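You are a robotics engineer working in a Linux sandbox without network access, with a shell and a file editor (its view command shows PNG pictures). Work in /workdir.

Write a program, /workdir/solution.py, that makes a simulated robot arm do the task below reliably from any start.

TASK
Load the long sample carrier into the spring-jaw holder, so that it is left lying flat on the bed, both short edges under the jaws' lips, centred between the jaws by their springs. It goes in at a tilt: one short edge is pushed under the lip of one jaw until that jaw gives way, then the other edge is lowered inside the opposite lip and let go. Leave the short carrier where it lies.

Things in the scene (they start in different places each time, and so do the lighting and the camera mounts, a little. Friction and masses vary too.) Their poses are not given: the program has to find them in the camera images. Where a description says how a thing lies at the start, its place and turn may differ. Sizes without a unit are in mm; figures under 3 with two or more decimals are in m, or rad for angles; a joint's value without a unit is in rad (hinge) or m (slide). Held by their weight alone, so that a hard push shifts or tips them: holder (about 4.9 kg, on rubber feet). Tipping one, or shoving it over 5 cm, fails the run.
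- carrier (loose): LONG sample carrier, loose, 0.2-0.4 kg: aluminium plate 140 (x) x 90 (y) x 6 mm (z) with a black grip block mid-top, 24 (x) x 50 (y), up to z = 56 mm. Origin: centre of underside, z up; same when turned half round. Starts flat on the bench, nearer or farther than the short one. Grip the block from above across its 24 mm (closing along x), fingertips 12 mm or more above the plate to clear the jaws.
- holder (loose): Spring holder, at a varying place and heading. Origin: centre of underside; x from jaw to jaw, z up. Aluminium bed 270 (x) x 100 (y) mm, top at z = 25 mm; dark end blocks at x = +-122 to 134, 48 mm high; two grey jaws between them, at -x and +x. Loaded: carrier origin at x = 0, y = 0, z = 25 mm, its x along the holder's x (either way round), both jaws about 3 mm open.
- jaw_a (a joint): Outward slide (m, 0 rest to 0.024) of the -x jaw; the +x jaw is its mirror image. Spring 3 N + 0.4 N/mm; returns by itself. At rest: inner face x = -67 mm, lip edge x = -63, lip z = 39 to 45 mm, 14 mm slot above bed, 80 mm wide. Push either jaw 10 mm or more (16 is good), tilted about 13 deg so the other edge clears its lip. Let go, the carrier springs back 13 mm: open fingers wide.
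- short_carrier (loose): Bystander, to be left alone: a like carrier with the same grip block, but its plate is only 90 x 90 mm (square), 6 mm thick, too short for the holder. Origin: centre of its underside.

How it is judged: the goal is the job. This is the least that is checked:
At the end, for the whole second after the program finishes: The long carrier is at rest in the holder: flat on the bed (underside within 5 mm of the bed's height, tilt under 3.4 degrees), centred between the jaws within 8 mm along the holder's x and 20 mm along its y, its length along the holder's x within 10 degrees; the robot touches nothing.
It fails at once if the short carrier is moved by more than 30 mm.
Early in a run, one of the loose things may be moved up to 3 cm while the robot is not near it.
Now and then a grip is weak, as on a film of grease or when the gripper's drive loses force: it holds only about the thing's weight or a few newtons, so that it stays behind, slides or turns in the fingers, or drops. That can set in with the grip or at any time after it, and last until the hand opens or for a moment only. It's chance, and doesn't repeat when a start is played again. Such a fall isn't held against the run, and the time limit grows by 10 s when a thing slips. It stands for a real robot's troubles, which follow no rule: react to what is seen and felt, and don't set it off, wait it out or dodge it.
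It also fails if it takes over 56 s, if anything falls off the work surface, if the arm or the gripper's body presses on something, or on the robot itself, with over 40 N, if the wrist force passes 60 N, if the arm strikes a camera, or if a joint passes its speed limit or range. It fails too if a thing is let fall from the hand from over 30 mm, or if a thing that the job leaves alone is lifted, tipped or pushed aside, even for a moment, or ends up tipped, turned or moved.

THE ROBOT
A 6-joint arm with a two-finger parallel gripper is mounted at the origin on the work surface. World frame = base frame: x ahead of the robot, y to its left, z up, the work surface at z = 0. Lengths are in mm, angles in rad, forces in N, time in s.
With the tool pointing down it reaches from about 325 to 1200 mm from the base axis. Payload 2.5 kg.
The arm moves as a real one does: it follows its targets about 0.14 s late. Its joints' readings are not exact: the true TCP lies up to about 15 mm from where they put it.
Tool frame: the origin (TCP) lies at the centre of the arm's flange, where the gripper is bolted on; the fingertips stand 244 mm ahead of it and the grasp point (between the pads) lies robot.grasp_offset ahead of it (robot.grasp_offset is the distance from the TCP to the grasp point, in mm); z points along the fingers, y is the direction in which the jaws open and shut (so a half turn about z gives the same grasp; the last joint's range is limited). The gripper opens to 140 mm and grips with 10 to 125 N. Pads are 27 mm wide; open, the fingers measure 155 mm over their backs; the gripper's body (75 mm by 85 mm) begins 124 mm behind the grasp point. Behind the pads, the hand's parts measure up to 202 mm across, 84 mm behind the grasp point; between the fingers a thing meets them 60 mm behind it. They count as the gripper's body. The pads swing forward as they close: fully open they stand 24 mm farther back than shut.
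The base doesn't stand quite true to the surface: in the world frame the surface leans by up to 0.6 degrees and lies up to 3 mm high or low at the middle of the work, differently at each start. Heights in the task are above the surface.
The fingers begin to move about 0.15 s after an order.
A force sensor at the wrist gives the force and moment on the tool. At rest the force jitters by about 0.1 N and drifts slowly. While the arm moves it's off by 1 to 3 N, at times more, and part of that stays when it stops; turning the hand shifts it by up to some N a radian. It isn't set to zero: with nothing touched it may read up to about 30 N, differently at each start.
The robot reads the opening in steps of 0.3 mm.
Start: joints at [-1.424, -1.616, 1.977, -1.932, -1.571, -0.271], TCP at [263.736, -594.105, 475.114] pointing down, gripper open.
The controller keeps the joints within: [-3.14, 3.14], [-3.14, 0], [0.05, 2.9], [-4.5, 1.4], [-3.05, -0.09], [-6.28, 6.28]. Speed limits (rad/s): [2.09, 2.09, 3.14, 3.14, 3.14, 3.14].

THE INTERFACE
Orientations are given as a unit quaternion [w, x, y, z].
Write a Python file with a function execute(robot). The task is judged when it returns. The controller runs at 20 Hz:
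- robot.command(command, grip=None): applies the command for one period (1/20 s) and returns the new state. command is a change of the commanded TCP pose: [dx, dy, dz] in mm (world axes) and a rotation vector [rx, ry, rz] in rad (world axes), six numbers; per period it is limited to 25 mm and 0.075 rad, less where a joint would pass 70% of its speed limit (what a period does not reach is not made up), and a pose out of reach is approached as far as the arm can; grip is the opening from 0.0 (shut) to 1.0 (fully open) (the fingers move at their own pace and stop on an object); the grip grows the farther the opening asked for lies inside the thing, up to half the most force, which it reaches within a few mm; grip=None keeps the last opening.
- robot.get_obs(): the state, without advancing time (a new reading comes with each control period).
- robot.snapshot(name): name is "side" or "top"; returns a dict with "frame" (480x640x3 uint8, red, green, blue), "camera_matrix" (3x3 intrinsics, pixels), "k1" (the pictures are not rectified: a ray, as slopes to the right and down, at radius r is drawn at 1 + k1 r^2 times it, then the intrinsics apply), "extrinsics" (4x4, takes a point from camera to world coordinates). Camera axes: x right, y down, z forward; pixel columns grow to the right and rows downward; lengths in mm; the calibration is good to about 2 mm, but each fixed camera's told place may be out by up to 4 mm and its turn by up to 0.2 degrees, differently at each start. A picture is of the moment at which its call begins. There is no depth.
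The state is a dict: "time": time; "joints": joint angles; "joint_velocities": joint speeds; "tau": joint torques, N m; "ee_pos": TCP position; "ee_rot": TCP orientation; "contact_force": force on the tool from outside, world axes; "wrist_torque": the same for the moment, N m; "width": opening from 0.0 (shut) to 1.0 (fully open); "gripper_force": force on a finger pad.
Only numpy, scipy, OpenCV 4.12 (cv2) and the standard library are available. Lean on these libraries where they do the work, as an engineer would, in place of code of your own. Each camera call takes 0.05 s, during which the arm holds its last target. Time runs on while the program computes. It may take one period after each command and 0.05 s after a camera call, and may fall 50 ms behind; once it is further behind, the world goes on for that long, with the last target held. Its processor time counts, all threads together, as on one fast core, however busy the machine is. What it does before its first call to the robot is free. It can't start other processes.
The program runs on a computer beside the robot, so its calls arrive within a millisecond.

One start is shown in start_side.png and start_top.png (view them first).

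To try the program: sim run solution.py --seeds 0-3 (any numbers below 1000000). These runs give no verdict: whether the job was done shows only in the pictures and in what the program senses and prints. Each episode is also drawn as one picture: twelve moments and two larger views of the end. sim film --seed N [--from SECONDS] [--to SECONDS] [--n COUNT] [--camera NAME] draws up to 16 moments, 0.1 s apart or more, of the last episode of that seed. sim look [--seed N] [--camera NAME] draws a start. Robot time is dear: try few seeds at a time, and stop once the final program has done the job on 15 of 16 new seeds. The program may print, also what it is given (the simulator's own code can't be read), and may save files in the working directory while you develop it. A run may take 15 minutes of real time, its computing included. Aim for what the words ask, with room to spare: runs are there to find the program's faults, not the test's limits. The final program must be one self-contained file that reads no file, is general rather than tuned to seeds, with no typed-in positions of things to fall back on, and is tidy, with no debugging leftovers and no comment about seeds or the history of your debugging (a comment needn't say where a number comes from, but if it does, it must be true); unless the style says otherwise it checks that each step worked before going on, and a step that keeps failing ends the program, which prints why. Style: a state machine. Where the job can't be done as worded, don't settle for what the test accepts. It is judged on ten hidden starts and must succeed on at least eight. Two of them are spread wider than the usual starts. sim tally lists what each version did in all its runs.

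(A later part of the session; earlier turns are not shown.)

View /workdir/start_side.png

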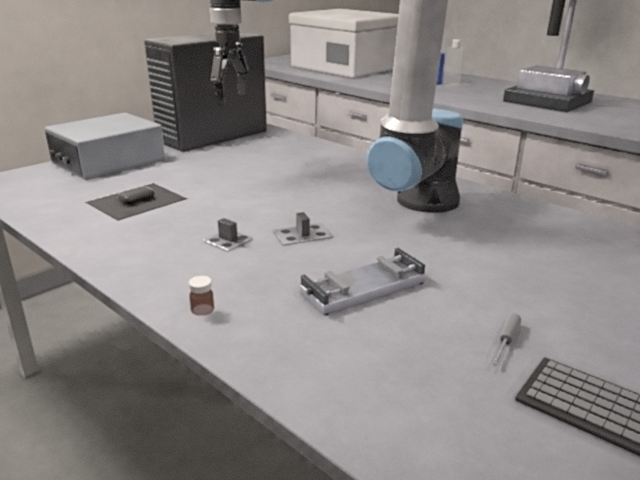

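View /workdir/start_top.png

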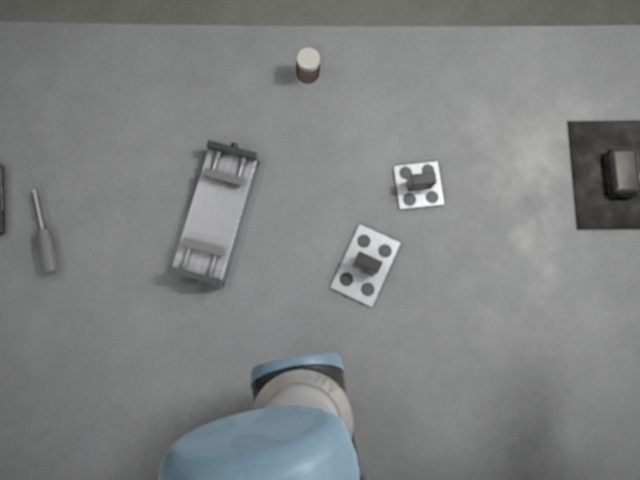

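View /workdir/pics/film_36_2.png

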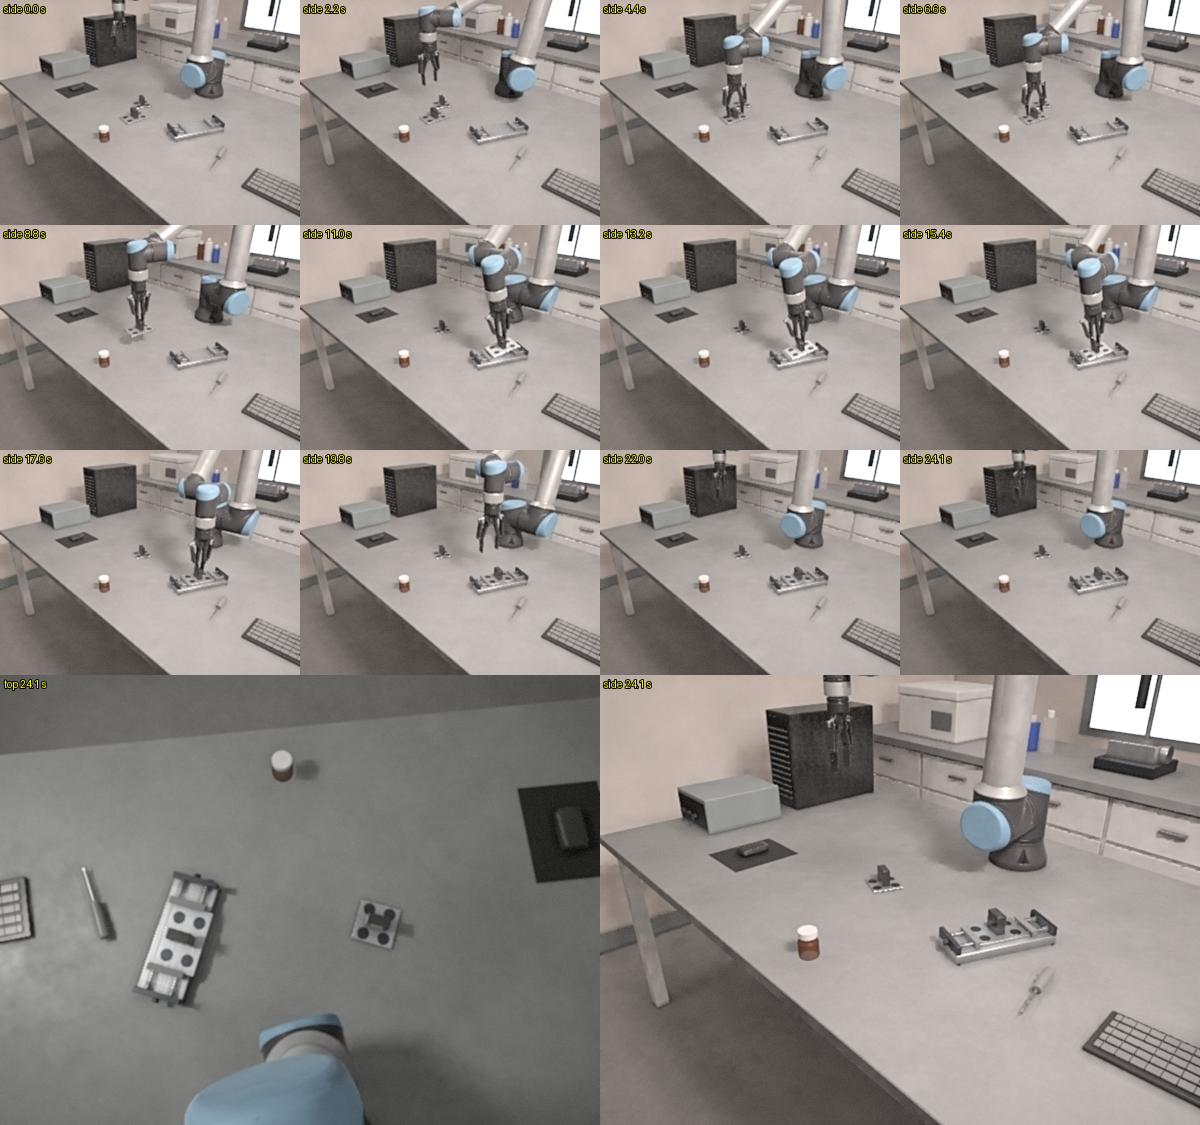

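```bash
cd /workdir; cat > dev/o2.py <<'E'
from off import *
ims=[]
for f in sys.argv[1:]:
    log,sh=pickle.load(open(f,'rb'));r=R({n:d for n,d,_,_ in sh[:2]},sh[0][2]);j=Job(r);j.find_things()
    r.d={n:d for n,d,_,_ in sh[-2:]};top,side=j.view('top'),j.view('side')
    H,s=search_flat(HOLDER,j.holder,[top,side],39)
    sc=[(HOLDER,H)]
    C,s=search_anyhow(candidates(CARRIER,[top],6)[0],top,side,sc);C=facing(C,H[:3,0])
    def rel(a,b): T=inv(a)@b;return T[:3,3],np.degrees(difference(np.eye(4),T)[1])
    print(j.side_shift,s,rel(H,C))
    H2,s=fit(HOLDER,H,[top,side],FREE,[(CARRIER,C)]);print('Hfree',s,rel(H,H2),rel(H2,C))
    for v in (top,side):
        H1,s=fit(HOLDER,H,[v],FLAT,[(CARRIER,C)]);C1,s2=fit(CARRIER,H1@pose([0,(inv(H)@C)[1,3],25]),[v],FLAT,[(HOLDER,H1)]);print(s,s2,rel(H,H1),rel(H1,C1))
    ims.append(np.hstack([crop(top,r.d['top'],CARRIER,C,screens=sc),crop(side,r.d['side'],CARRIER,C,screens=sc),crop(side,r.d['side'],HOLDER,H,R=90,s=3)]))
cv2.imwrite('dev/a.png',np.vstack(ims))
E
python3 dev/o2.py dev/log_15590602088.pkl dev/log_15589630307.pkl
```

View /workdir/dev/a.png

```text
[-11.5 -12.7   0. ] 0.88393265 (array([ 0.2, -6.7, 28.6]), array([ 2.1, -1.1, -0.2]))
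Hfree 0.72060955 (array([ 0.3,  1.3, -0.2]), array([ 1.1, -0.5,  0.3])) (array([ 0.1, -7.4, 29. ]), array([ 0.9, -0.6, -0.5]))
0.63685983 0.9758617 (array([0., 7., 0.]), array([ 0. ,  0. , -0.5])) (array([ -0.7, -12.8,  25. ]), array([0. , 0. , 0.2]))
0.8320932 0.97999436 (array([ 0.1, -0.3,  0. ]), array([0., 0., 0.])) (array([ -1.5, -14. ,  25. ]), array([ 0. ,  0. , -0.4]))
[ 0.4 -4.8  0. ] 0.95900905 (array([ 0.3, -4.7, 28. ]), array([ 0.8, -1.2,  0.2]))
Hfree 0.7542319 (array([ 0.8,  0.8, -0.3]), array([ 1.5, -0.9,  0.1])) (array([-0. , -4.8, 28.4]), array([-0.7, -0.4,  0.1]))
0.5183395 0.9282017 (array([0.2, 0.3, 0. ]), array([0. , 0. , 0.2])) (array([ 0.8, -5.1, 25. ]), array([ 0.,  0., -0.]))
0.8942308 0.9799707 (array([-0.4, -1.3,  0. ]), array([ 0. ,  0. , -0.3])) (array([-3.7, -7.3, 25. ]), array([ 0. ,  0. , -0.7]))
```

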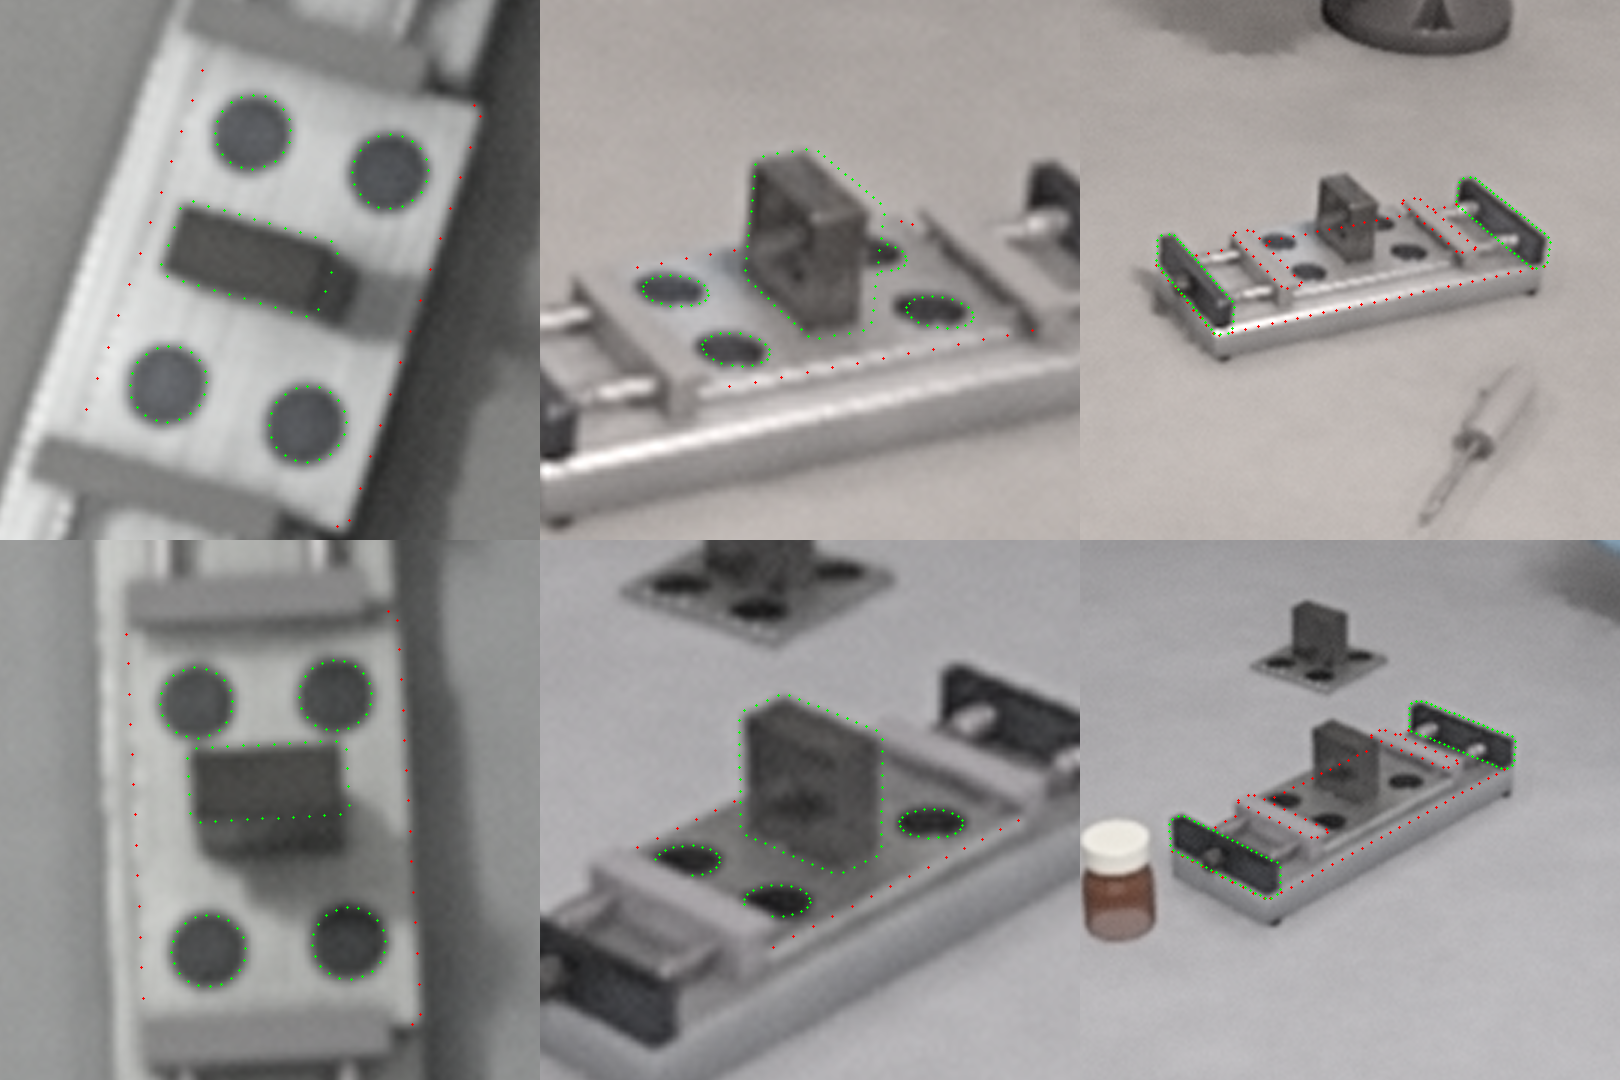

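```bash
cd /workdir; cat > dev/ed.py <<'E'
s=open('solution.py').read()
def rep(a,b):
    global s
    assert s.count(a)==1,a
    s=s.replace(a,b)
def save(): open('solution.py','w').write(s)
E
PYTHONPATH=dev python3 - <<'E'
from ed import *
rep('''Poses are 4x4 matrices in the bench frame:
the world as the top camera sees it, with the work surface at z = 0.''','''Poses are 4x4 matrices in the bench frame:
the world as the cameras see it, with the work surface at z = 0.''')
rep("abs(shift[2]) < 8 and np.linalg.norm(turn) < np.radians(5)","abs(shift[2]) < 10 and np.linalg.norm(turn) < np.radians(4)")
rep('''    def find_bed(self):
''','''    def find_bed(self):
        """Lower the low edge until it touches the bed, and hold it just above."""
''')
rep("BED_TOP + 13","BED_TOP + 15")
rep("touch_down(26,","touch_down(30,")
rep("abs(bed - BED_TOP) < 9","abs(bed - BED_TOP) < 12")
rep('''        return self.push_jaw
''','''        return self.line_up

    def line_up(self):
        """With its height known, the side view tells where the carrier is over the bed."""
        arm, side = self.arm, self.view("side")
        rise = pose((BED_TOP + SLOT_GAP - self.slot_z) * Z)
        expected = rise @ self.held_pose()
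        screens = [(GRIPPING_FINGERS, rise @ arm.hand), (HOLDER, self.holder)]
        guess, _ = scan(CARRIER, [expected], lattice(20, 20, 0, step=2), [side], screens)
        seen, support = fit(CARRIER, guess, [side], SHIFT_ONLY, screens, reaches=(2, 2))
        require(support > 0.4, "the carrier is not seen over the bed")
        arm.correct((seen - expected)[:3, 3] * [1, 1, 0])
        arm.move(self.hand_for(ENTRY_X, self.slot_z), speed=30)
        return self.push_jaw
''')
rep('''        self.holder = holder
        screens = [(HOLDER, holder), (SHORT_CARRIER, self.short)]
''','''        from_top, _ = fit(HOLDER, holder, [top], SHIFT_ONLY)
        self.holder = holder = fit(HOLDER, holder, [side], SHIFT_ONLY)[0]
        top.eye = top.eye + (holder - from_top)[:3, 3]      # make the cameras agree at the holder
        screens = [(HOLDER, holder), (SHORT_CARRIER, self.short)]
''')
rep("carrier[2, 3] < 5 and","carrier[2, 3] < 9 and")
rep("""            carrier, _ = fit(CARRIER, pose([*carrier[:2, 3], 0], heading(carrier) * Z), [top], FLAT)
""","""            carrier = pose([*carrier[:2, 3], 0], heading(carrier) * Z)
""")
save()
E
sed -i "s/find_bed push_jaw/find_bed line_up push_jaw/; s/^    if n=='find_bed'/    if n=='line_up': _notes.append('s%.2f %s'%(v['support'],(v['seen']-v['expected'])[:3,3]))\n&/" dev/rec.py
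cat solution.py dev/rec.py > dev/t.py; sim run dev/t.py --seeds 2,4,6,9
```

```text
seed 2: ran (24.72 s, 0.97 s of it while the program computed)
  peaks (forces smoothed over 0.04 s; joint_speed as a share of its limit): {'wrist_N': 15.46, 'joint_speed': 0.55}
  printed:
    23.0 s: the carrier is loaded.
    |find_things 0.0 s0.98 s0.89 s0.68 C[592.7 -58.5] -8 H[459.7 252.5] -22 |approach 0.6 track s0.97 [-1.9 -1.5] 0.0 |calibrate 3.2 err s0.81 [-4.1  0.7 -7.2] |grasp 5.7 |lift 6.9 hold s0.93 [ 0.7 -0.7 -2.1] [ 1.  -0.1 -0. ] track s0.81 [ 6.8 21.1] 0.1 |carry 8.2 hold s0.87 [ 3.7 -3.9  3.3] [-0.2  0.1  0.1] track s0.86 [-1.3 -2. ] 0.2 |find_bed 10.3 bed 26.8 |line_up 12.5 s0.93 [-4.8 -9.9  0.2] |push_jaw 13.0 jaw 66.0 F9.4 |lower 15.4 |ease_back 17.3 |release 18.0 |withdraw 18.7 |inspect 19.6 s0.67 s0.98 REL [-0.6 -2.2 25.7] [ 2.  -0.5 -0.3]
    /workdir/dev/log_15700184980.pkl
seed 4: ran (23.91 s, 0.96 s of it while the program computed)
  peaks (forces smoothed over 0.04 s; joint_speed as a share of its limit): {'wrist_N': 13.28, 'joint_speed': 0.41}
  printed:
    22.2 s: the carrier is loaded.
    |find_things 0.0 s0.90 s0.92 s0.73 C[ 651.2 -174. ] -11 H[700.7 143.7] -22 |approach 0.6 track s0.92 [0.7 1.1] 0.0 |calibrate 3.0 err s1.00 [-11.2   1.  -11.1] |grasp 5.3 |lift 6.4 hold s0.85 [ 3.  -0.  -0.5] [-0.3  0.1  0. ] track s0.87 [0.2 1.4] 0.1 |carry 7.8 hold s0.84 [-2.4 -3.4  0.4] [-0.8  0.3  0.2] track s0.81 [ 0.1 -0.3] 0.2 |find_bed 9.7 bed 24.4 |line_up 12.0 s0.86 [-2.8 -3.2  0.1] |push_jaw 12.3 jaw 66.0 F8.9 |lower 14.7 |ease_back 16.6 |release 17.2 |withdraw 18.0 |inspect 18.9 s0.71 s0.97 REL [-0.1  0.9 25.5] [ 0.3  0.4 -0.4]
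    /workdir/dev/log_15701867171.pkl
seed 6: ran (23.2 s, 0.9 s of it while the program computed)
  peaks (forces smoothed over 0.04 s; joint_speed as a share of its limit): {'wrist_N': 14.99, 'joint_speed': 0.44}
  printed:
    21.5 s: the carrier is loaded.
    |find_things 0.0 s0.97 s0.83 s0.79 C[ 541.6 -154.7] -21 H[641.4  77. ] -7 |approach 0.6 track s0.91 [-0.6 -0.7] 0.0 |calibrate 2.8 err s1.00 [-10.5  -0.5  -9.6] |grasp 5.2 |lift 6.3 hold s0.85 [ 1.  -0.8 -0.9] [ 0.3 -0.1 -0. ] track s0.89 [0.4 0.2] -0.5 |carry 7.7 hold s0.91 [ 2.3 -1.7  0.6] [ 0.1 -0.  -0. ] track s0.88 [-0.  -1.3] 0.3 |find_bed 9.3 bed 25.2 |line_up 11.6 s0.92 [ 1.  -2.6  0.2] |push_jaw 11.8 jaw 65.1 F9.2 |lower 14.2 |ease_back 16.1 |release 16.8 |withdraw 17.5 |inspect 18.4 s0.78 s0.96 REL [-0.9 -0.5 25.6] [ 0.4  0.2 -0.3]
    /workdir/dev/log_15699504421.pkl
seed 9: ran (24.74 s, 0.99 s of it while the program computed)
  peaks (forces smoothed over 0.04 s; joint_speed as a share of its limit): {'wrist_N': 24.03, 'joint_speed': 0.44}
  printed:
    23.1 s: the carrier is loaded.
    |find_things 0.0 s1.00 s0.83 s0.73 C[572.6 -86.3] 24 H[616.9 153.3] 15 |approach 0.6 track s0.94 [-13.5  18.2] 0.2 |calibrate 3.9 err s0.94 [-0.3  2.6 -6.6] |grasp 6.4 |lift 7.6 hold s0.94 [-0.1 -2.9 -2.6] [ 0.6  0.3 -0. ] track s0.86 [ 0.7 -1.6] 0.3 |carry 9.0 hold s0.91 [ 2.5 -2.6  2.6] [-0.4 -0.1  0.1] track s0.86 [ 0.1 -1.6] 0.0 |find_bed 10.5 bed 24.5 |line_up 12.9 s0.95 [-2.  -5.1  0.5] |push_jaw 13.2 jaw 66.0 F9.0 |lower 15.7 |ease_back 17.6 |release 18.2 |withdraw 19.0 |inspect 19.9 s0.77 s0.84 REL [ 0.3 -1.7 25.7] [ 0.7 -0.5 -0.3]
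    /workdir/dev/log_15702899732.pkl
seed 2 drawn, picture: /workdir/pics/film_40_2.png
seed 4 drawn, picture: /workdir/pics/film_40_4.png
seed 6 drawn, picture: /workdir/pics/film_40_6.png
seed 9 drawn, picture: /workdir/pics/film_40_9.png
4 run
```

```bash
cd /workdir; cat > dev/inj.sh <<'E'
# usage: inj.sh name state from to width seed
cat solution.py dev/rec.py > dev/i_$1.py
cat >> dev/i_$1.py <<F
def INJECT(r,grip):
    if not hasattr(r,'k'):
        if r.tag=='$2' and len(r.log)-r.t0>=$3: r.k=len(r.log)
        else: return grip
    if getattr(r,'over',0): return grip
    if grip: r.over=1; return grip
    if len(r.log)-r.k<$4: return $5/140
    r.over=1; return 0.0
F
sim run dev/i_$1.py --seeds $6
E
bash dev/inj.sh a carry 14 8 32 7; bash dev/inj.sh b find_bed 1 8 32 8;  bash dev/inj.sh c push_jaw 20 200 23.7 10
```

```text
seed 7: ran (35.09 s, 1.29 s of it while the program computed)
  peaks (forces smoothed over 0.04 s; joint_speed as a share of its limit): {'wrist_N': 18.36, 'joint_speed': 0.47}
  printed:
    9.6 s, carry: the carrier slipped out of the fingers
    33.5 s: the carrier is loaded.
    |find_things 0.0 s0.91 s0.89 s0.61 C[642.6 -79.1] 25 H[558.8 211.4] -15 |approach 0.7 track s0.98 [-1.3 -0.9] 0.0 |calibrate 3.3 err s1.00 [-9.7 -0.8 -9.9] |grasp 5.7 |lift 6.8 hold s0.95 [ 0.5 -3.5 -3.1] [ 0.1  0.  -0. ] track s0.89 [24.6 10.9] 0.2 |carry 8.2 |withdraw 9.6 |inspect 10.0 s0.57 s0.92 REL [ 13. -98.   0.] [0.  0.  1.1] |approach 13.8 track s0.90 [0.2 0.4] 0.0 |grasp 16.9 |lift 18.5 hold s0.88 [-0.7  0.7 -0.2] [ 0.7 -0.2 -0. ] track s0.87 [-0.  -0.1] -0.0 |carry 19.9 hold s0.94 [-3.6 -0.6 -0.5] [-0.7  0.2  0.2] track s0.86 [ 0.  -0.4] 0.3 |find_bed 21.1 bed 26.1 |line_up 23.3 s0.93 [-3.9 -0.6  0.3] |push_jaw 23.6 jaw 65.9 F9.3 |lower 26.0 |ease_back 27.8 |release 28.4 |withdraw 29.2 |inspect 30.1 s0.60 s0.85 REL [ 2.3  0.2 26.7] [ 1.6 -0.9  0.4]
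    /workdir/dev/log_15767105754.pkl
seed 7 drawn, picture: /workdir/pics/film_41_7.png
1 run
seed 8: ran (39.74 s, 1.34 s of it while the program computed)
  peaks (forces smoothed over 0.04 s; joint_speed as a share of its limit): {'wrist_N': 27.05, 'joint_speed': 0.52}
  printed:
    12.3 s, find_bed: the carrier did not meet the bed at its height
    38.1 s: the carrier is loaded.
    |find_things 0.0 s1.00 s0.87 s0.70 C[ 359.2 -262.7] -24 H[508.1 255.8] 15 |approach 0.6 track s0.84 [14.6  3.4] 0.0 |calibrate 3.1 err s1.00 [-8.3 -1.6 -7.5] |grasp 5.7 |lift 6.8 hold s0.73 [2.6 0.4 0.6] [-0.1  0.   0. ] track s0.78 [1.5 2.2] 0.0 |carry 8.2 hold s0.81 [ 3.7 -3.9  0.1] [-0.7 -0.2  0.2] track s0.69 [-0.4 -0.5] 0.3 |find_bed 11.0 bed 41.0 |put_down 12.3 |release 13.4 |withdraw 14.1 |inspect 15.0 s0.62 s0.83 REL [-20.9  -4.9  37.6] [ 0.5 10.   0.5] |approach 18.8 |grasp 22.2 |lift 23.8 hold s0.69 [ 0.2 -0.6 -1.9] [-2.1 -0.6  0.4] track s0.68 [0.6 0.2] 0.3 |carry 24.9 hold s0.86 [ 0.6 -0.6 -2.1] [-1.2 -0.3  0.3] track s0.67 [-0.3 -0.2] -0.0 |find_bed 25.6 bed 25.3 |line_up 27.9 s0.83 [3.3 1.4 0.2] |push_jaw 28.2 jaw 66.9 F8.8 |lower 30.6 |ease_back 32.5 |release 33.1 |withdraw 33.8 |inspect 34.7 s0.69 s0.96 REL [-0.5 -0.1 25.4] [ 0.1 -0.   0.2]
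    /workdir/dev/log_15840385460.pkl
seed 8 drawn, picture: /workdir/pics/film_42_8.png
1 run
seed 10: ran (23.75 s, 0.75 s of it while the program computed)
  peaks (forces smoothed over 0.04 s; joint_speed as a share of its limit): {'wrist_N': 18.6, 'joint_speed': 0.44}
  printed:
    22.1 s: the carrier is loaded.
    |find_things 0.0 s0.99 s0.93 s0.53 C[ 640.9 -177.9] -2 H[620.9 108.9] -19 |approach 0.5 track s0.89 [0.8 2.1] 0.0 |calibrate 2.9 err s1.00 [-6.6  1.8 -8.3] |grasp 5.3 |lift 6.5 hold s0.82 [3.1 0.5 0.1] [-1.1  0.   0. ] track s0.81 [-16.5   7.2] 0.1 |carry 7.8 hold s0.84 [ 1.6 -1.2  4.6] [-0.1  0.   0. ] track s0.77 [-0.3 -0.7] 0.3 |find_bed 9.6 bed 26.0 |line_up 11.8 s0.88 [-6.7 -8.6 -0. ] |push_jaw 12.3 jaw 66.1 F9.2 |lower 14.8 |ease_back 16.7 |release 17.3 |withdraw 18.1 |inspect 19.0 s0.51 s0.92 REL [-1.7 -0.4 24.6] [-0.   1.  -0.4]
    /workdir/dev/log_15882418409.pkl
seed 10 drawn, picture: /workdir/pics/film_43_10.png
1 run
```

View /workdir/pics/film_41_7.png

```bash
cd /workdir; sim film --seed 8 --from 10.5 --to 26 --n 16; cat > dev/lg.py <<'E'
import sys,pickle,numpy as np
np.set_printoptions(precision=1,suppress=True,linewidth=200)
log,_=pickle.load(open(sys.argv[1],'rb'));a,b,k=float(sys.argv[2]),float(sys.argv[3]),int(sys.argv[4])
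for c,g,o,t in log[::k]:
    if a<=o['time']<=b: print('%.2f'%o['time'],t,o['ee_pos'],o['contact_force'],'%.1f %.1f'%(o['width']*140,o['gripper_force']))
E
python3 dev/lg.py dev/log_15882418409.pkl 13 18 4;python3 dev/lg.py dev/log_15840385460.pkl 11 14 2; sim tally
```

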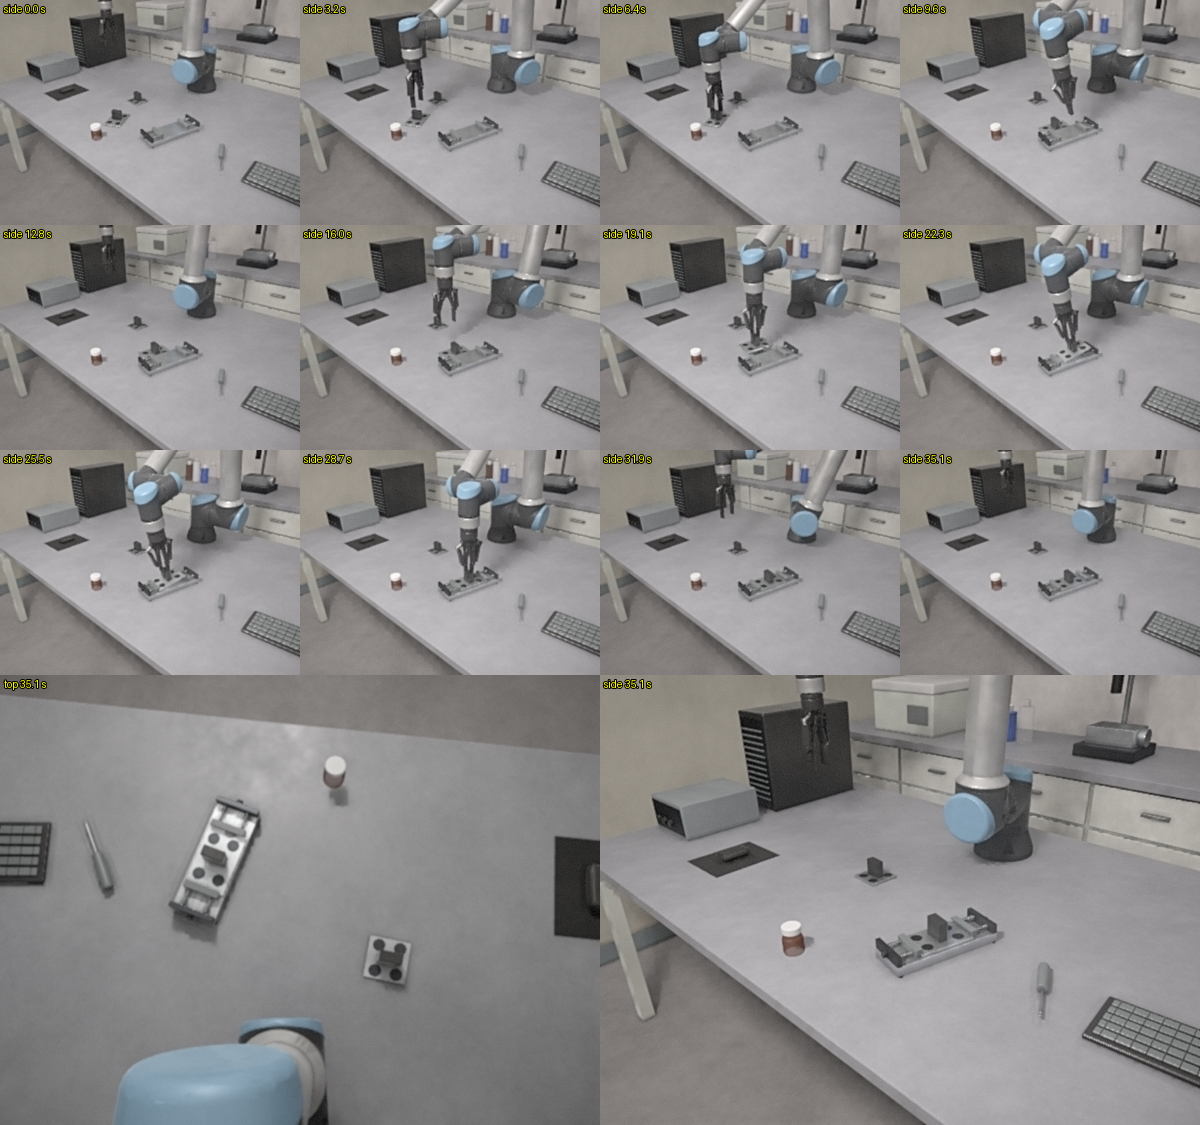

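```text
picture: /workdir/pics/part_0_8.png
13.09 push_jaw [659.6 108.  314.9] [ 3.4 17.9  7.5] 21.8 62.6
13.29 push_jaw [663.4 106.7 314.9] [ 3.5 17.7  7.4] 21.8 62.6
13.49 push_jaw [667.1 105.4 314.9] [ 3.7 17.8  7.7] 21.8 62.6
13.69 push_jaw [670.9 104.1 314.9] [ 3.4 17.9  7.5] 23.7 6.9
13.89 push_jaw [674.5 102.9 314.7] [-0.1 19.3  8.3] 23.7 6.4
14.09 push_jaw [678.2 101.7 314.6] [-1.6 19.5  8.9] 23.7 6.5
14.29 push_jaw [681.8 100.4 314.5] [-3.1 20.1  9.4] 23.7 7.2
14.49 push_jaw [685.5  99.2 314.4] [-4.1 20.1  9.6] 23.7 8.3
14.69 push_jaw [687.8  98.4 314.3] [-5.  20.8  9.9] 23.7 9.1
14.89 lower [687.9  98.4 314.3] [-4.9 20.7 10. ] 23.7 9.0
15.09 lower [684.6  99.5 314.2] [-4.  20.9 10.4] 23.7 8.9
15.29 lower [674.8 102.9 313.6] [-4.7 21.3  9.9] 23.7 8.7
15.49 lower [660.7 107.7 312. ] [-4.2 21.   9.7] 23.7 8.5
15.69 lower [646.  112.6 309.4] [-4.5 20.3 10.1] 23.7 8.2
15.89 lower [634.7 116.5 306.9] [-4.1 21.1  9.6] 23.7 7.8
16.09 lower [629.7 118.2 305.7] [-3.7 21.3 10.1] 23.7 7.6
16.29 lower [629.1 118.4 305.5] [-4.3 21.5 10.9] 23.7 7.5
16.49 lower [629.1 118.3 304.4] [-5.9 20.1 14.8] 23.7 7.7
16.69 lower [629.1 118.3 304.9] [-3.8 20.2  9.9] 23.7 6.8
16.89 ease_back [628.3 118.6 305. ] [-3.1 20.1  9.2] 23.7 6.8
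17.09 ease_back [624.1 120.  305. ] [-1.1 20.1  7.8] 23.7 6.6
17.29 ease_back [618.8 121.8 305.3] [ 3.6 18.4  5.1] 23.7 6.4
17.49 release [616.6 122.5 305.4] [ 5.4 17.6  4.8] 23.7 6.3
17.69 release [616.4 122.6 305.5] [ 5.3 17.7  5. ] 23.7 6.3
17.89 release [616.5 122.6 305.7] [ 4.1 17.4  9.3] 58.5 0.0
11.04 find_bed [554.7 269.7 360.1] [-0.2  1.2  5.5] 21.8 61.8
11.14 find_bed [554.8 269.7 359. ] [-0.2  1.4  6. ] 21.8 61.8
11.24 find_bed [554.8 269.7 354.2] [-0.4  1.5  9.6] 30.6 0.0
11.34 find_bed [554.8 269.6 345.7] [0.1 0.6 9.2] 32.0 0.0
11.44 find_bed [554.6 269.5 336. ] [-0.3  1.6  8.7] 32.0 0.0
11.54 find_bed [554.4 269.4 329. ] [0.2 1.2 8.5] 32.0 0.0
11.64 find_bed [554.5 269.4 326.3] [-13.8  -1.8  31.5] 22.6 25.8
11.74 find_bed [554.9 269.5 326.6] [-2.3  1.  27.7] 20.1 62.8
11.84 find_bed [554.9 269.5 326.5] [-2.6  1.  29. ] 20.1 62.9
11.94 find_bed [555.1 269.6 326.4] [-2.9  1.1 37. ] 20.1 63.8
12.04 find_bed [554.6 269.4 327.5] [-0.4  1.3  4.9] 20.1 60.9
12.14 find_bed [554.3 269.4 328.6] [-0.4  1.3  5.5] 20.1 60.9
12.24 find_bed [554.3 269.4 329. ] [-0.2  1.3  5.4] 20.1 60.9
12.34 put_down [554.3 269.4 329. ] [-0.1  1.4  5.5] 20.1 60.9
12.44 put_down [554.3 269.4 329.5] [-0.1  1.3  5.3] 20.1 60.9
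12.54 put_down [554.3 269.4 330.5] [-0.1  1.4  5.4] 20.1 60.9
12.64 put_down [554.3 269.4 331. ] [-0.1  1.3  5.3] 20.1 60.9
12.74 put_down [554.3 269.4 331. ] [-0.   1.4  5.5] 20.1 60.9
12.84 put_down [554.3 269.4 330.2] [-0.   1.3  5.7] 20.1 60.9
12.94 put_down [554.3 269.4 328.4] [0.1 1.6 5.3] 20.1 60.9
13.04 put_down [554.4 269.4 326.5] [-2.7  1.  27.6] 20.1 63.2
13.14 put_down [554.9 269.5 326.6] [-0.5  1.4 21.6] 20.1 62.6
13.24 put_down [554.6 269.5 326.9] [0.7 1.4 9. ] 20.1 61.4
13.34 put_down [554.5 269.4 327. ] [0.3 1.5 7.8] 20.1 61.3
13.44 release [554.4 269.4 327. ] [0.3 1.4 7.8] 20.1 61.3
13.54 release [554.4 269.4 327. ] [0.4 1.3 7.6] 20.1 61.3
13.64 release [554.4 269.4 327. ] [0.4 1.3 7.7] 20.1 61.3
13.74 release [554.4 269.4 327. ] [0.4 1.2 7.6] 20.1 61.3
13.84 release [554.4 269.4 327. ] [0.  1.5 9.1] 42.5 0.0
13.94 release [554.4 269.4 327. ] [0.  1.4 9. ] 67.6 0.0
version 1, dev/cap.py: 2 runs, on seeds 0-1; peak wrist force 0 N, highest fall 0 mm, largest shift of a thing to be left alone 0 mm
version 2, dev/cap.py: 26 runs, on seeds 2-27; peak wrist force 0 N, highest fall 0 mm, largest shift of a thing to be left alone 0 mm
version 3, dev/t.py: 2 runs, on seeds 0-1; peak wrist force 26 N, highest fall 0 mm, largest shift of a thing to be left alone 0 mm
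version 4, dev/t.py: 4 runs, on seeds 2-5; peak wrist force 18 N, highest fall 0 mm, largest shift of a thing to be left alone 0 mm
version 5, dev/t.py: 2 runs, on seeds 2-3; peak wrist force 15 N, highest fall 0 mm, largest shift of a thing to be left alone 0 mm
version 6, dev/t.py: 4 runs, on seeds 2,4,6,9; peak wrist force 24 N, highest fall 0 mm, largest shift of a thing to be left alone 0 mm
version 7, dev/i_a.py: 1 runs, on seeds 7; peak wrist force 18 N, highest fall 42 mm, largest shift of a thing to be left alone 0 mm
version 8, dev/i_b.py: 1 runs, on seeds 8; peak wrist force 27 N, highest fall 31 mm, largest shift of a thing to be left alone 0 mm
version 9, dev/i_c.py: 1 runs, on seeds 10; peak wrist force 19 N, highest fall 0 mm, largest shift of a thing to be left alone 0 mm
The program as it stands hasn't run.
```

View /workdir/pics/part_0_8.png

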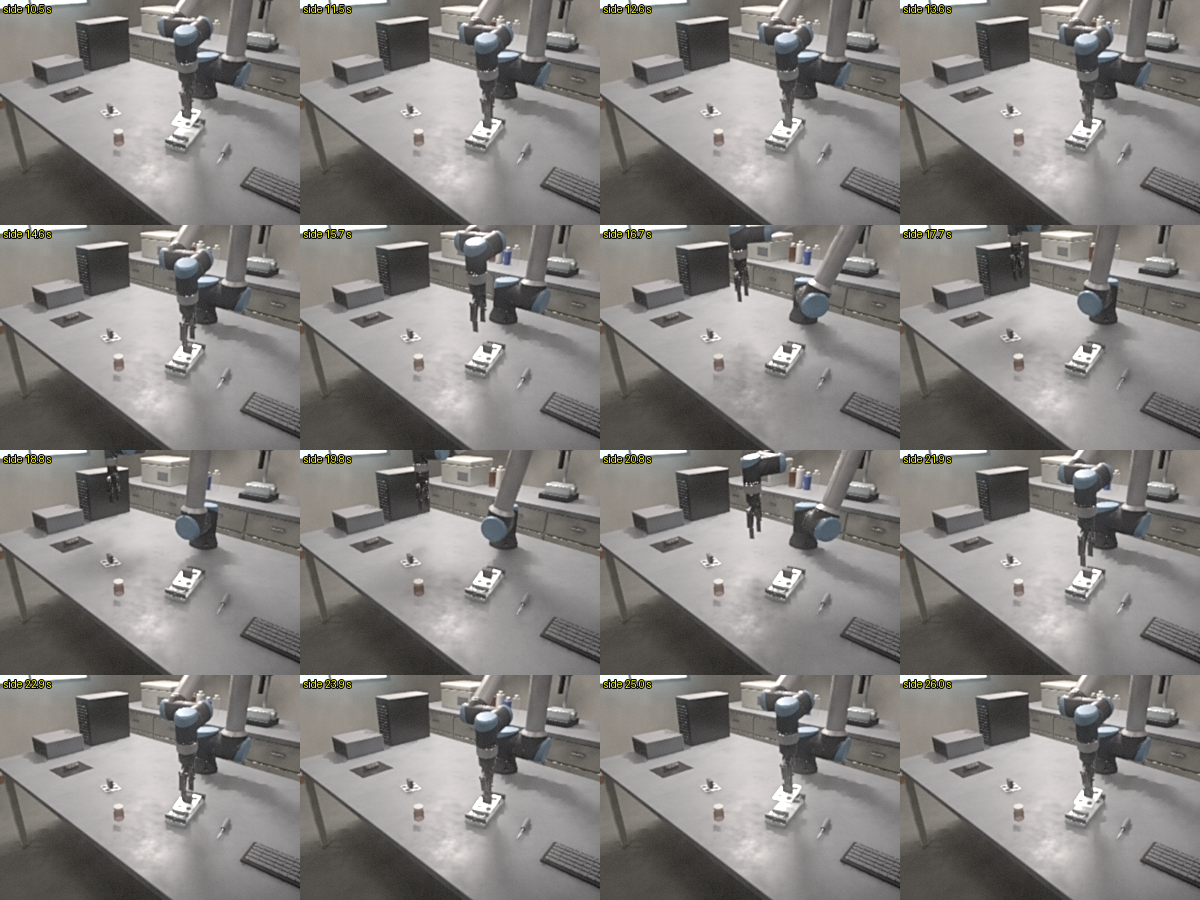

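```bash
cd /workdir; PYTHONPATH=dev python3 - <<'E'
from ed import *
rep('''        failures = Counter()
        state = self.find_things
        while state:
            try:
                state = state()
            except StepFailed as reason:
                print(f"{self.arm.obs['time']:.1f} s, {state.__name__}: {reason}")
                failures[state.__name__] += 1
                if failures[state.__name__] >= MAX_FAILURES:
                    print(f"Giving up: {state.__name__} failed {MAX_FAILURES} times ({reason}).")
                    return
                state = self.recovery_from(state)
        print(f"{self.arm.obs['time']:.1f} s: the carrier is loaded.")
''','''        failures, verdict = Counter(), None
        state = self.find_things
        while state:
            try:
                state = state()
            except StepFailed as reason:
                print(f"{self.arm.obs['time']:.1f} s, {state.__name__}: {reason}")
                failures[state] += 1
                if failures[state] >= MAX_FAILURES:
                    verdict = verdict or f"Giving up: {state.__name__} failed {MAX_FAILURES} times ({reason})."
                state = self.recovery_from(state)
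            clearing_up = state in (self.put_down, self.release, self.withdraw) and failures[state] < MAX_FAILURES
            if verdict and not clearing_up:
                break
        print(verdict or f"{self.arm.obs['time']:.1f} s: the carrier is loaded.")
''')
rep("BED_TOP + 15), speed=80","BED_TOP + 15), speed=45")
rep('support > 0.4, "a thing','support > 0.5, "a thing')
rep("touching + 21","touching + 24")
rep("touch_down(45,","touch_down(48,")
rep("abs(rise[2]) < 21","abs(rise[2]) < 23")
rep("lattice(26, 26, 0, step=2)","lattice(30, 30, 0, step=2)")
rep('''    def grasp(self):
''','''    def grasp(self):
        """Grip the block across its narrow side."""
''')
rep('''    def lift(self):
''','''    def lift(self):
        """Raise the carrier, and check that it came along and that the holder has not moved."""
''')
rep('''    def release(self):
''','''    def release(self):
        """Let go of the carrier, which rests on something."""
''')
i=s.index("    def track_holder(self")
import ed
s=ed.s;i=s.index("    def track_holder(self");k=s.index("    def carry(self")
blk=s[i:k];ed.s=s[:i]+s[k:]
rep("    def check_hold(self",blk+"    def check_hold(self")
save()
E
cat > dev/o3.py <<'E'
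from off import *
import scipy.optimize as so
log,sh=pickle.load(open('dev/log_15590602088.pkl','rb'))
for f in sorted(glob.glob('dev/cap_*.pkl')):
    d=pickle.load(open(f,'rb'));j=Job(R(d,sh[0][2]));j.find_things();j.hold=pose(-25*Z)
    w=j.detour(j.carrier,j.hand_for(46,75))
    px=[]
    for n in('top','side'):
        im=d[n]['frame'].astype(float);m=((im[...,0]>1.35*im[...,1])&(im[...,0]>1.4*im[...,2])&(im[...,0]>35)).astype('u1');m[:, :100]=0
        yy,xx=np.nonzero(cv2.erode(m,np.ones((3,3))));px.append([np.median(xx),np.median(yy)])
    V=[j.view('top'),j.view('side')]
    try:b=so.least_squares(lambda p:np.ravel([v.project(p)-q for v,q in zip(V,px)]),[800,0,30.]).x
    except Exception:b=None
    print(j.carrier[:2,3],j.short[:2,3],j.holder[:2,3],[x[:2,3] for x in w],b)
    if f==sorted(glob.glob('dev/cap_*.pkl'))[3]:
        print([(z,V[1].project(np.r_[b[:2],z])) for z in(0,60,70,80)]);im=d['side']['frame'][...,::-1].copy()
        for z in (0,60,70,80): c=V[1].project(np.r_[b[:2],z]).round().astype(int);im[c[1],c[0]]=(0,0,255)
        cv2.imwrite('dev/a.png',cv2.resize(im[c[1]-15:c[1]+50,c[0]-30:c[0]+30],None,fx=8,fy=8))
E
python3 dev/o3.py 2>/dev/null
bash dev/inj.sh d lift 0 12 28 11; bash dev/inj.sh e carry 20 6 30 12; bash dev/inj.sh f lower 0 6 50 13
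cat solution.py dev/rec.py > dev/i_g.py; cat >> dev/i_g.py <<'E'
_lu=Job.line_up
def line_up(self):
    n=_lu(self)
    if not hasattr(self,'k'): self.k=1; self.holder=self.holder@pose(14*Y); self.arm.move(self.hand_for(ENTRY_X,self.slot_z),speed=30)
    return n
Job.line_up=line_up
E
sim run dev/i_g.py --seeds 14
```

View /workdir/dev/a.png

```text
[ 584.9 -291. ] [ 414.7 -163.5] [553.7 140.7] [] None
[618.3 -15.8] [ 482.2 -151.3] [613.4 193.7] [] None
[ 619.7 -310.2] [ 427.8 -163.7] [611.7  80.8] [] None
[483.7 -96.1] [ 644.3 -144.5] [627.9  90.3] [] None
seed 11: ran (27.82 s, 0.97 s of it while the program computed)
  peaks (forces smoothed over 0.04 s; joint_speed as a share of its limit): {'wrist_N': 18.28, 'joint_speed': 0.45}
  printed:
    7.5 s, lift: the carrier slipped out of the fingers
    26.1 s: the carrier is loaded.
    |find_things 0.0 s0.99 s0.87 s0.60 C[ 463.6 -199.9] -5 H[595.7  90.5] -25 |approach 0.6 track s0.95 [0.2 0.1] 0.0 |calibrate 2.6 err s1.00 [-11.5   1.4  -5.4] |grasp 5.4 |lift 6.6 |withdraw 7.5 |approach 8.0 track s0.98 [ 1.6 -0.5] 0.0 |grasp 8.9 |lift 10.5 hold s0.90 [ 0.4 -3.4 -2.7] [-0.  0.  0.] track s0.63 [0.4 0.8] -0.1 |carry 11.8 hold s0.84 [ 0.2 -0.3  1.9] [-1.1  0.5  0.3] track s0.57 [-0.1 -0.1] 0.1 |find_bed 13.7 bed 25.3 |line_up 16.2 s0.89 [-4.1 -3.5 -0.1] |push_jaw 16.5 jaw 66.0 F9.3 |lower 19.0 |ease_back 20.8 |release 21.4 |withdraw 22.2 |inspect 23.1 s0.60 s0.99 REL [-0.9  1.1 26.1] [ 0.3 -0.1 -0.2]
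    /workdir/dev/log_16030210612.pkl
seed 11 drawn, picture: /workdir/pics/film_44_11.png
1 run
seed 12: ran (35.56 s, 1.21 s of it while the program computed)
  peaks (forces smoothed over 0.04 s; joint_speed as a share of its limit): {'wrist_N': 19.67, 'joint_speed': 0.5}
  printed:
    9.4 s, carry: the carrier slipped out of the fingers
    33.9 s: the carrier is loaded.
    |find_things 0.0 s0.95 s0.89 s0.66 C[ 634.2 -208.8] -6 H[563.8 294.3] -18 |approach 0.6 track s0.99 [-0.5 -0.4] 0.0 |calibrate 2.9 err s1.00 [ -8.5   0.2 -12.1] |grasp 5.3 |lift 6.4 hold s0.91 [ 3.3 -0.2  0.1] [ 0. -0. -0.] track s0.85 [1.4 3.9] 0.4 |carry 7.8 |withdraw 9.4 |inspect 9.8 s0.64 s0.97 REL [  82.2 -186.5    0. ] [ 0.   0.  -3.9] |approach 13.4 track s0.95 [-0.9 -1.9] 0.0 |grasp 16.5 |lift 18.0 hold s0.86 [-0.4  0.4 -0.6] [ 0.1 -0.  -0. ] track s0.78 [-0.  -0.2] 0.2 |carry 19.4 hold s0.90 [-0.5  0.6  1.7] [-0.8  0.2  0.2] track s0.84 [-0.4 -0.8] 0.1 |find_bed 20.9 bed 24.3 |line_up 23.5 s0.92 [-2.8 -0.1  0.2] |push_jaw 23.8 jaw 65.1 F9.4 |lower 26.2 |ease_back 28.0 |release 28.7 |withdraw 29.4 |inspect 30.3 s0.65 s0.96 REL [-0.2  0.1 25.5] [ 0.6 -0.6  0.2]
    /workdir/dev/log_16087553297.pkl
seed 12 drawn, picture: /workdir/pics/film_45_12.png
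1 run
seed 13: ran (25.41 s, 0.91 s of it while the program computed)
  peaks (forces smoothed over 0.04 s; joint_speed as a share of its limit): {'wrist_N': 18.17, 'joint_speed': 0.48}
  printed:
    23.7 s: the carrier is loaded.
    |find_things 0.0 s0.95 s0.94 s0.65 C[716.2 -12.1] -28 H[612.9 329.6] -13 |approach 0.6 track s0.70 [3.2 2.1] 0.0 |calibrate 3.5 err s0.91 [-3.1  6.6 -7.8] |grasp 6.2 |lift 7.3 hold s0.89 [-2.5 -3.4 -2.9] [-1.   0.5  0. ] track s0.90 [ 14.9 -19.7] 0.1 |carry 8.7 hold s0.89 [2.9 0.2 4.1] [-0.7  0.2  0.2] track s0.89 [-0.  -0.8] 0.5 |find_bed 10.6 bed 26.0 |line_up 13.1 s0.97 [-4.3 -5.1  0. ] |push_jaw 13.5 jaw 65.1 F9.1 |lower 15.9 |ease_back 17.8 |release 18.4 |withdraw 19.2 |inspect 20.1 s0.64 s0.95 REL [-0.3  0.1 25.3] [ 1.5 -0.  -0.2]
    /workdir/dev/log_16129714546.pkl
seed 13 drawn, picture: /workdir/pics/film_46_13.png
1 run
seed 14: ran (35.46 s, 1.26 s of it while the program computed)
  peaks (forces smoothed over 0.04 s; joint_speed as a share of its limit): {'wrist_N': 15.42, 'joint_speed': 0.46}
  printed:
    33.8 s: the carrier is loaded.
    |find_things 0.0 s0.92 s0.81 s0.64 C[ 504.3 -280.2] -18 H[670.  88.] 19 |approach 0.8 track s0.87 [1.  0.1] 0.0 |calibrate 2.6 err s1.00 [-8.6  4.5 -9.3] |grasp 5.2 |lift 6.3 hold s0.79 [ 1.1 -0.8 -1.1] [-0.8  0.2  0. ] track s0.79 [-13.4   5.7] -0.1 |carry 7.7 hold s0.95 [ 3.2 -3.1  0.1] [-0.4 -0.1  0.1] track s0.80 [-0.2 -1.3] 0.4 |find_bed 10.3 bed 25.1 |line_up 12.8 s0.93 [ 2.7 -2.9  0.3] |push_jaw 13.6 jaw 66.9 F9.3 |lower 16.1 |ease_back 18.0 |release 18.6 |withdraw 19.4 |inspect 20.3 s0.64 s0.90 REL [-0.8 13.5 25.3] [-0.6 -0.9  0.2] |approach 23.7 |grasp 26.8 |centre 28.4 |release 29.1 |withdraw 29.8 |inspect 30.7 s0.64 s0.92 REL [ 0.3  0.6 25.4] [-0.4 -1.   0.1]
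    /workdir/dev/log_16183129902.pkl
seed 14 drawn, picture: /workdir/pics/film_47_14.png
1 run
```

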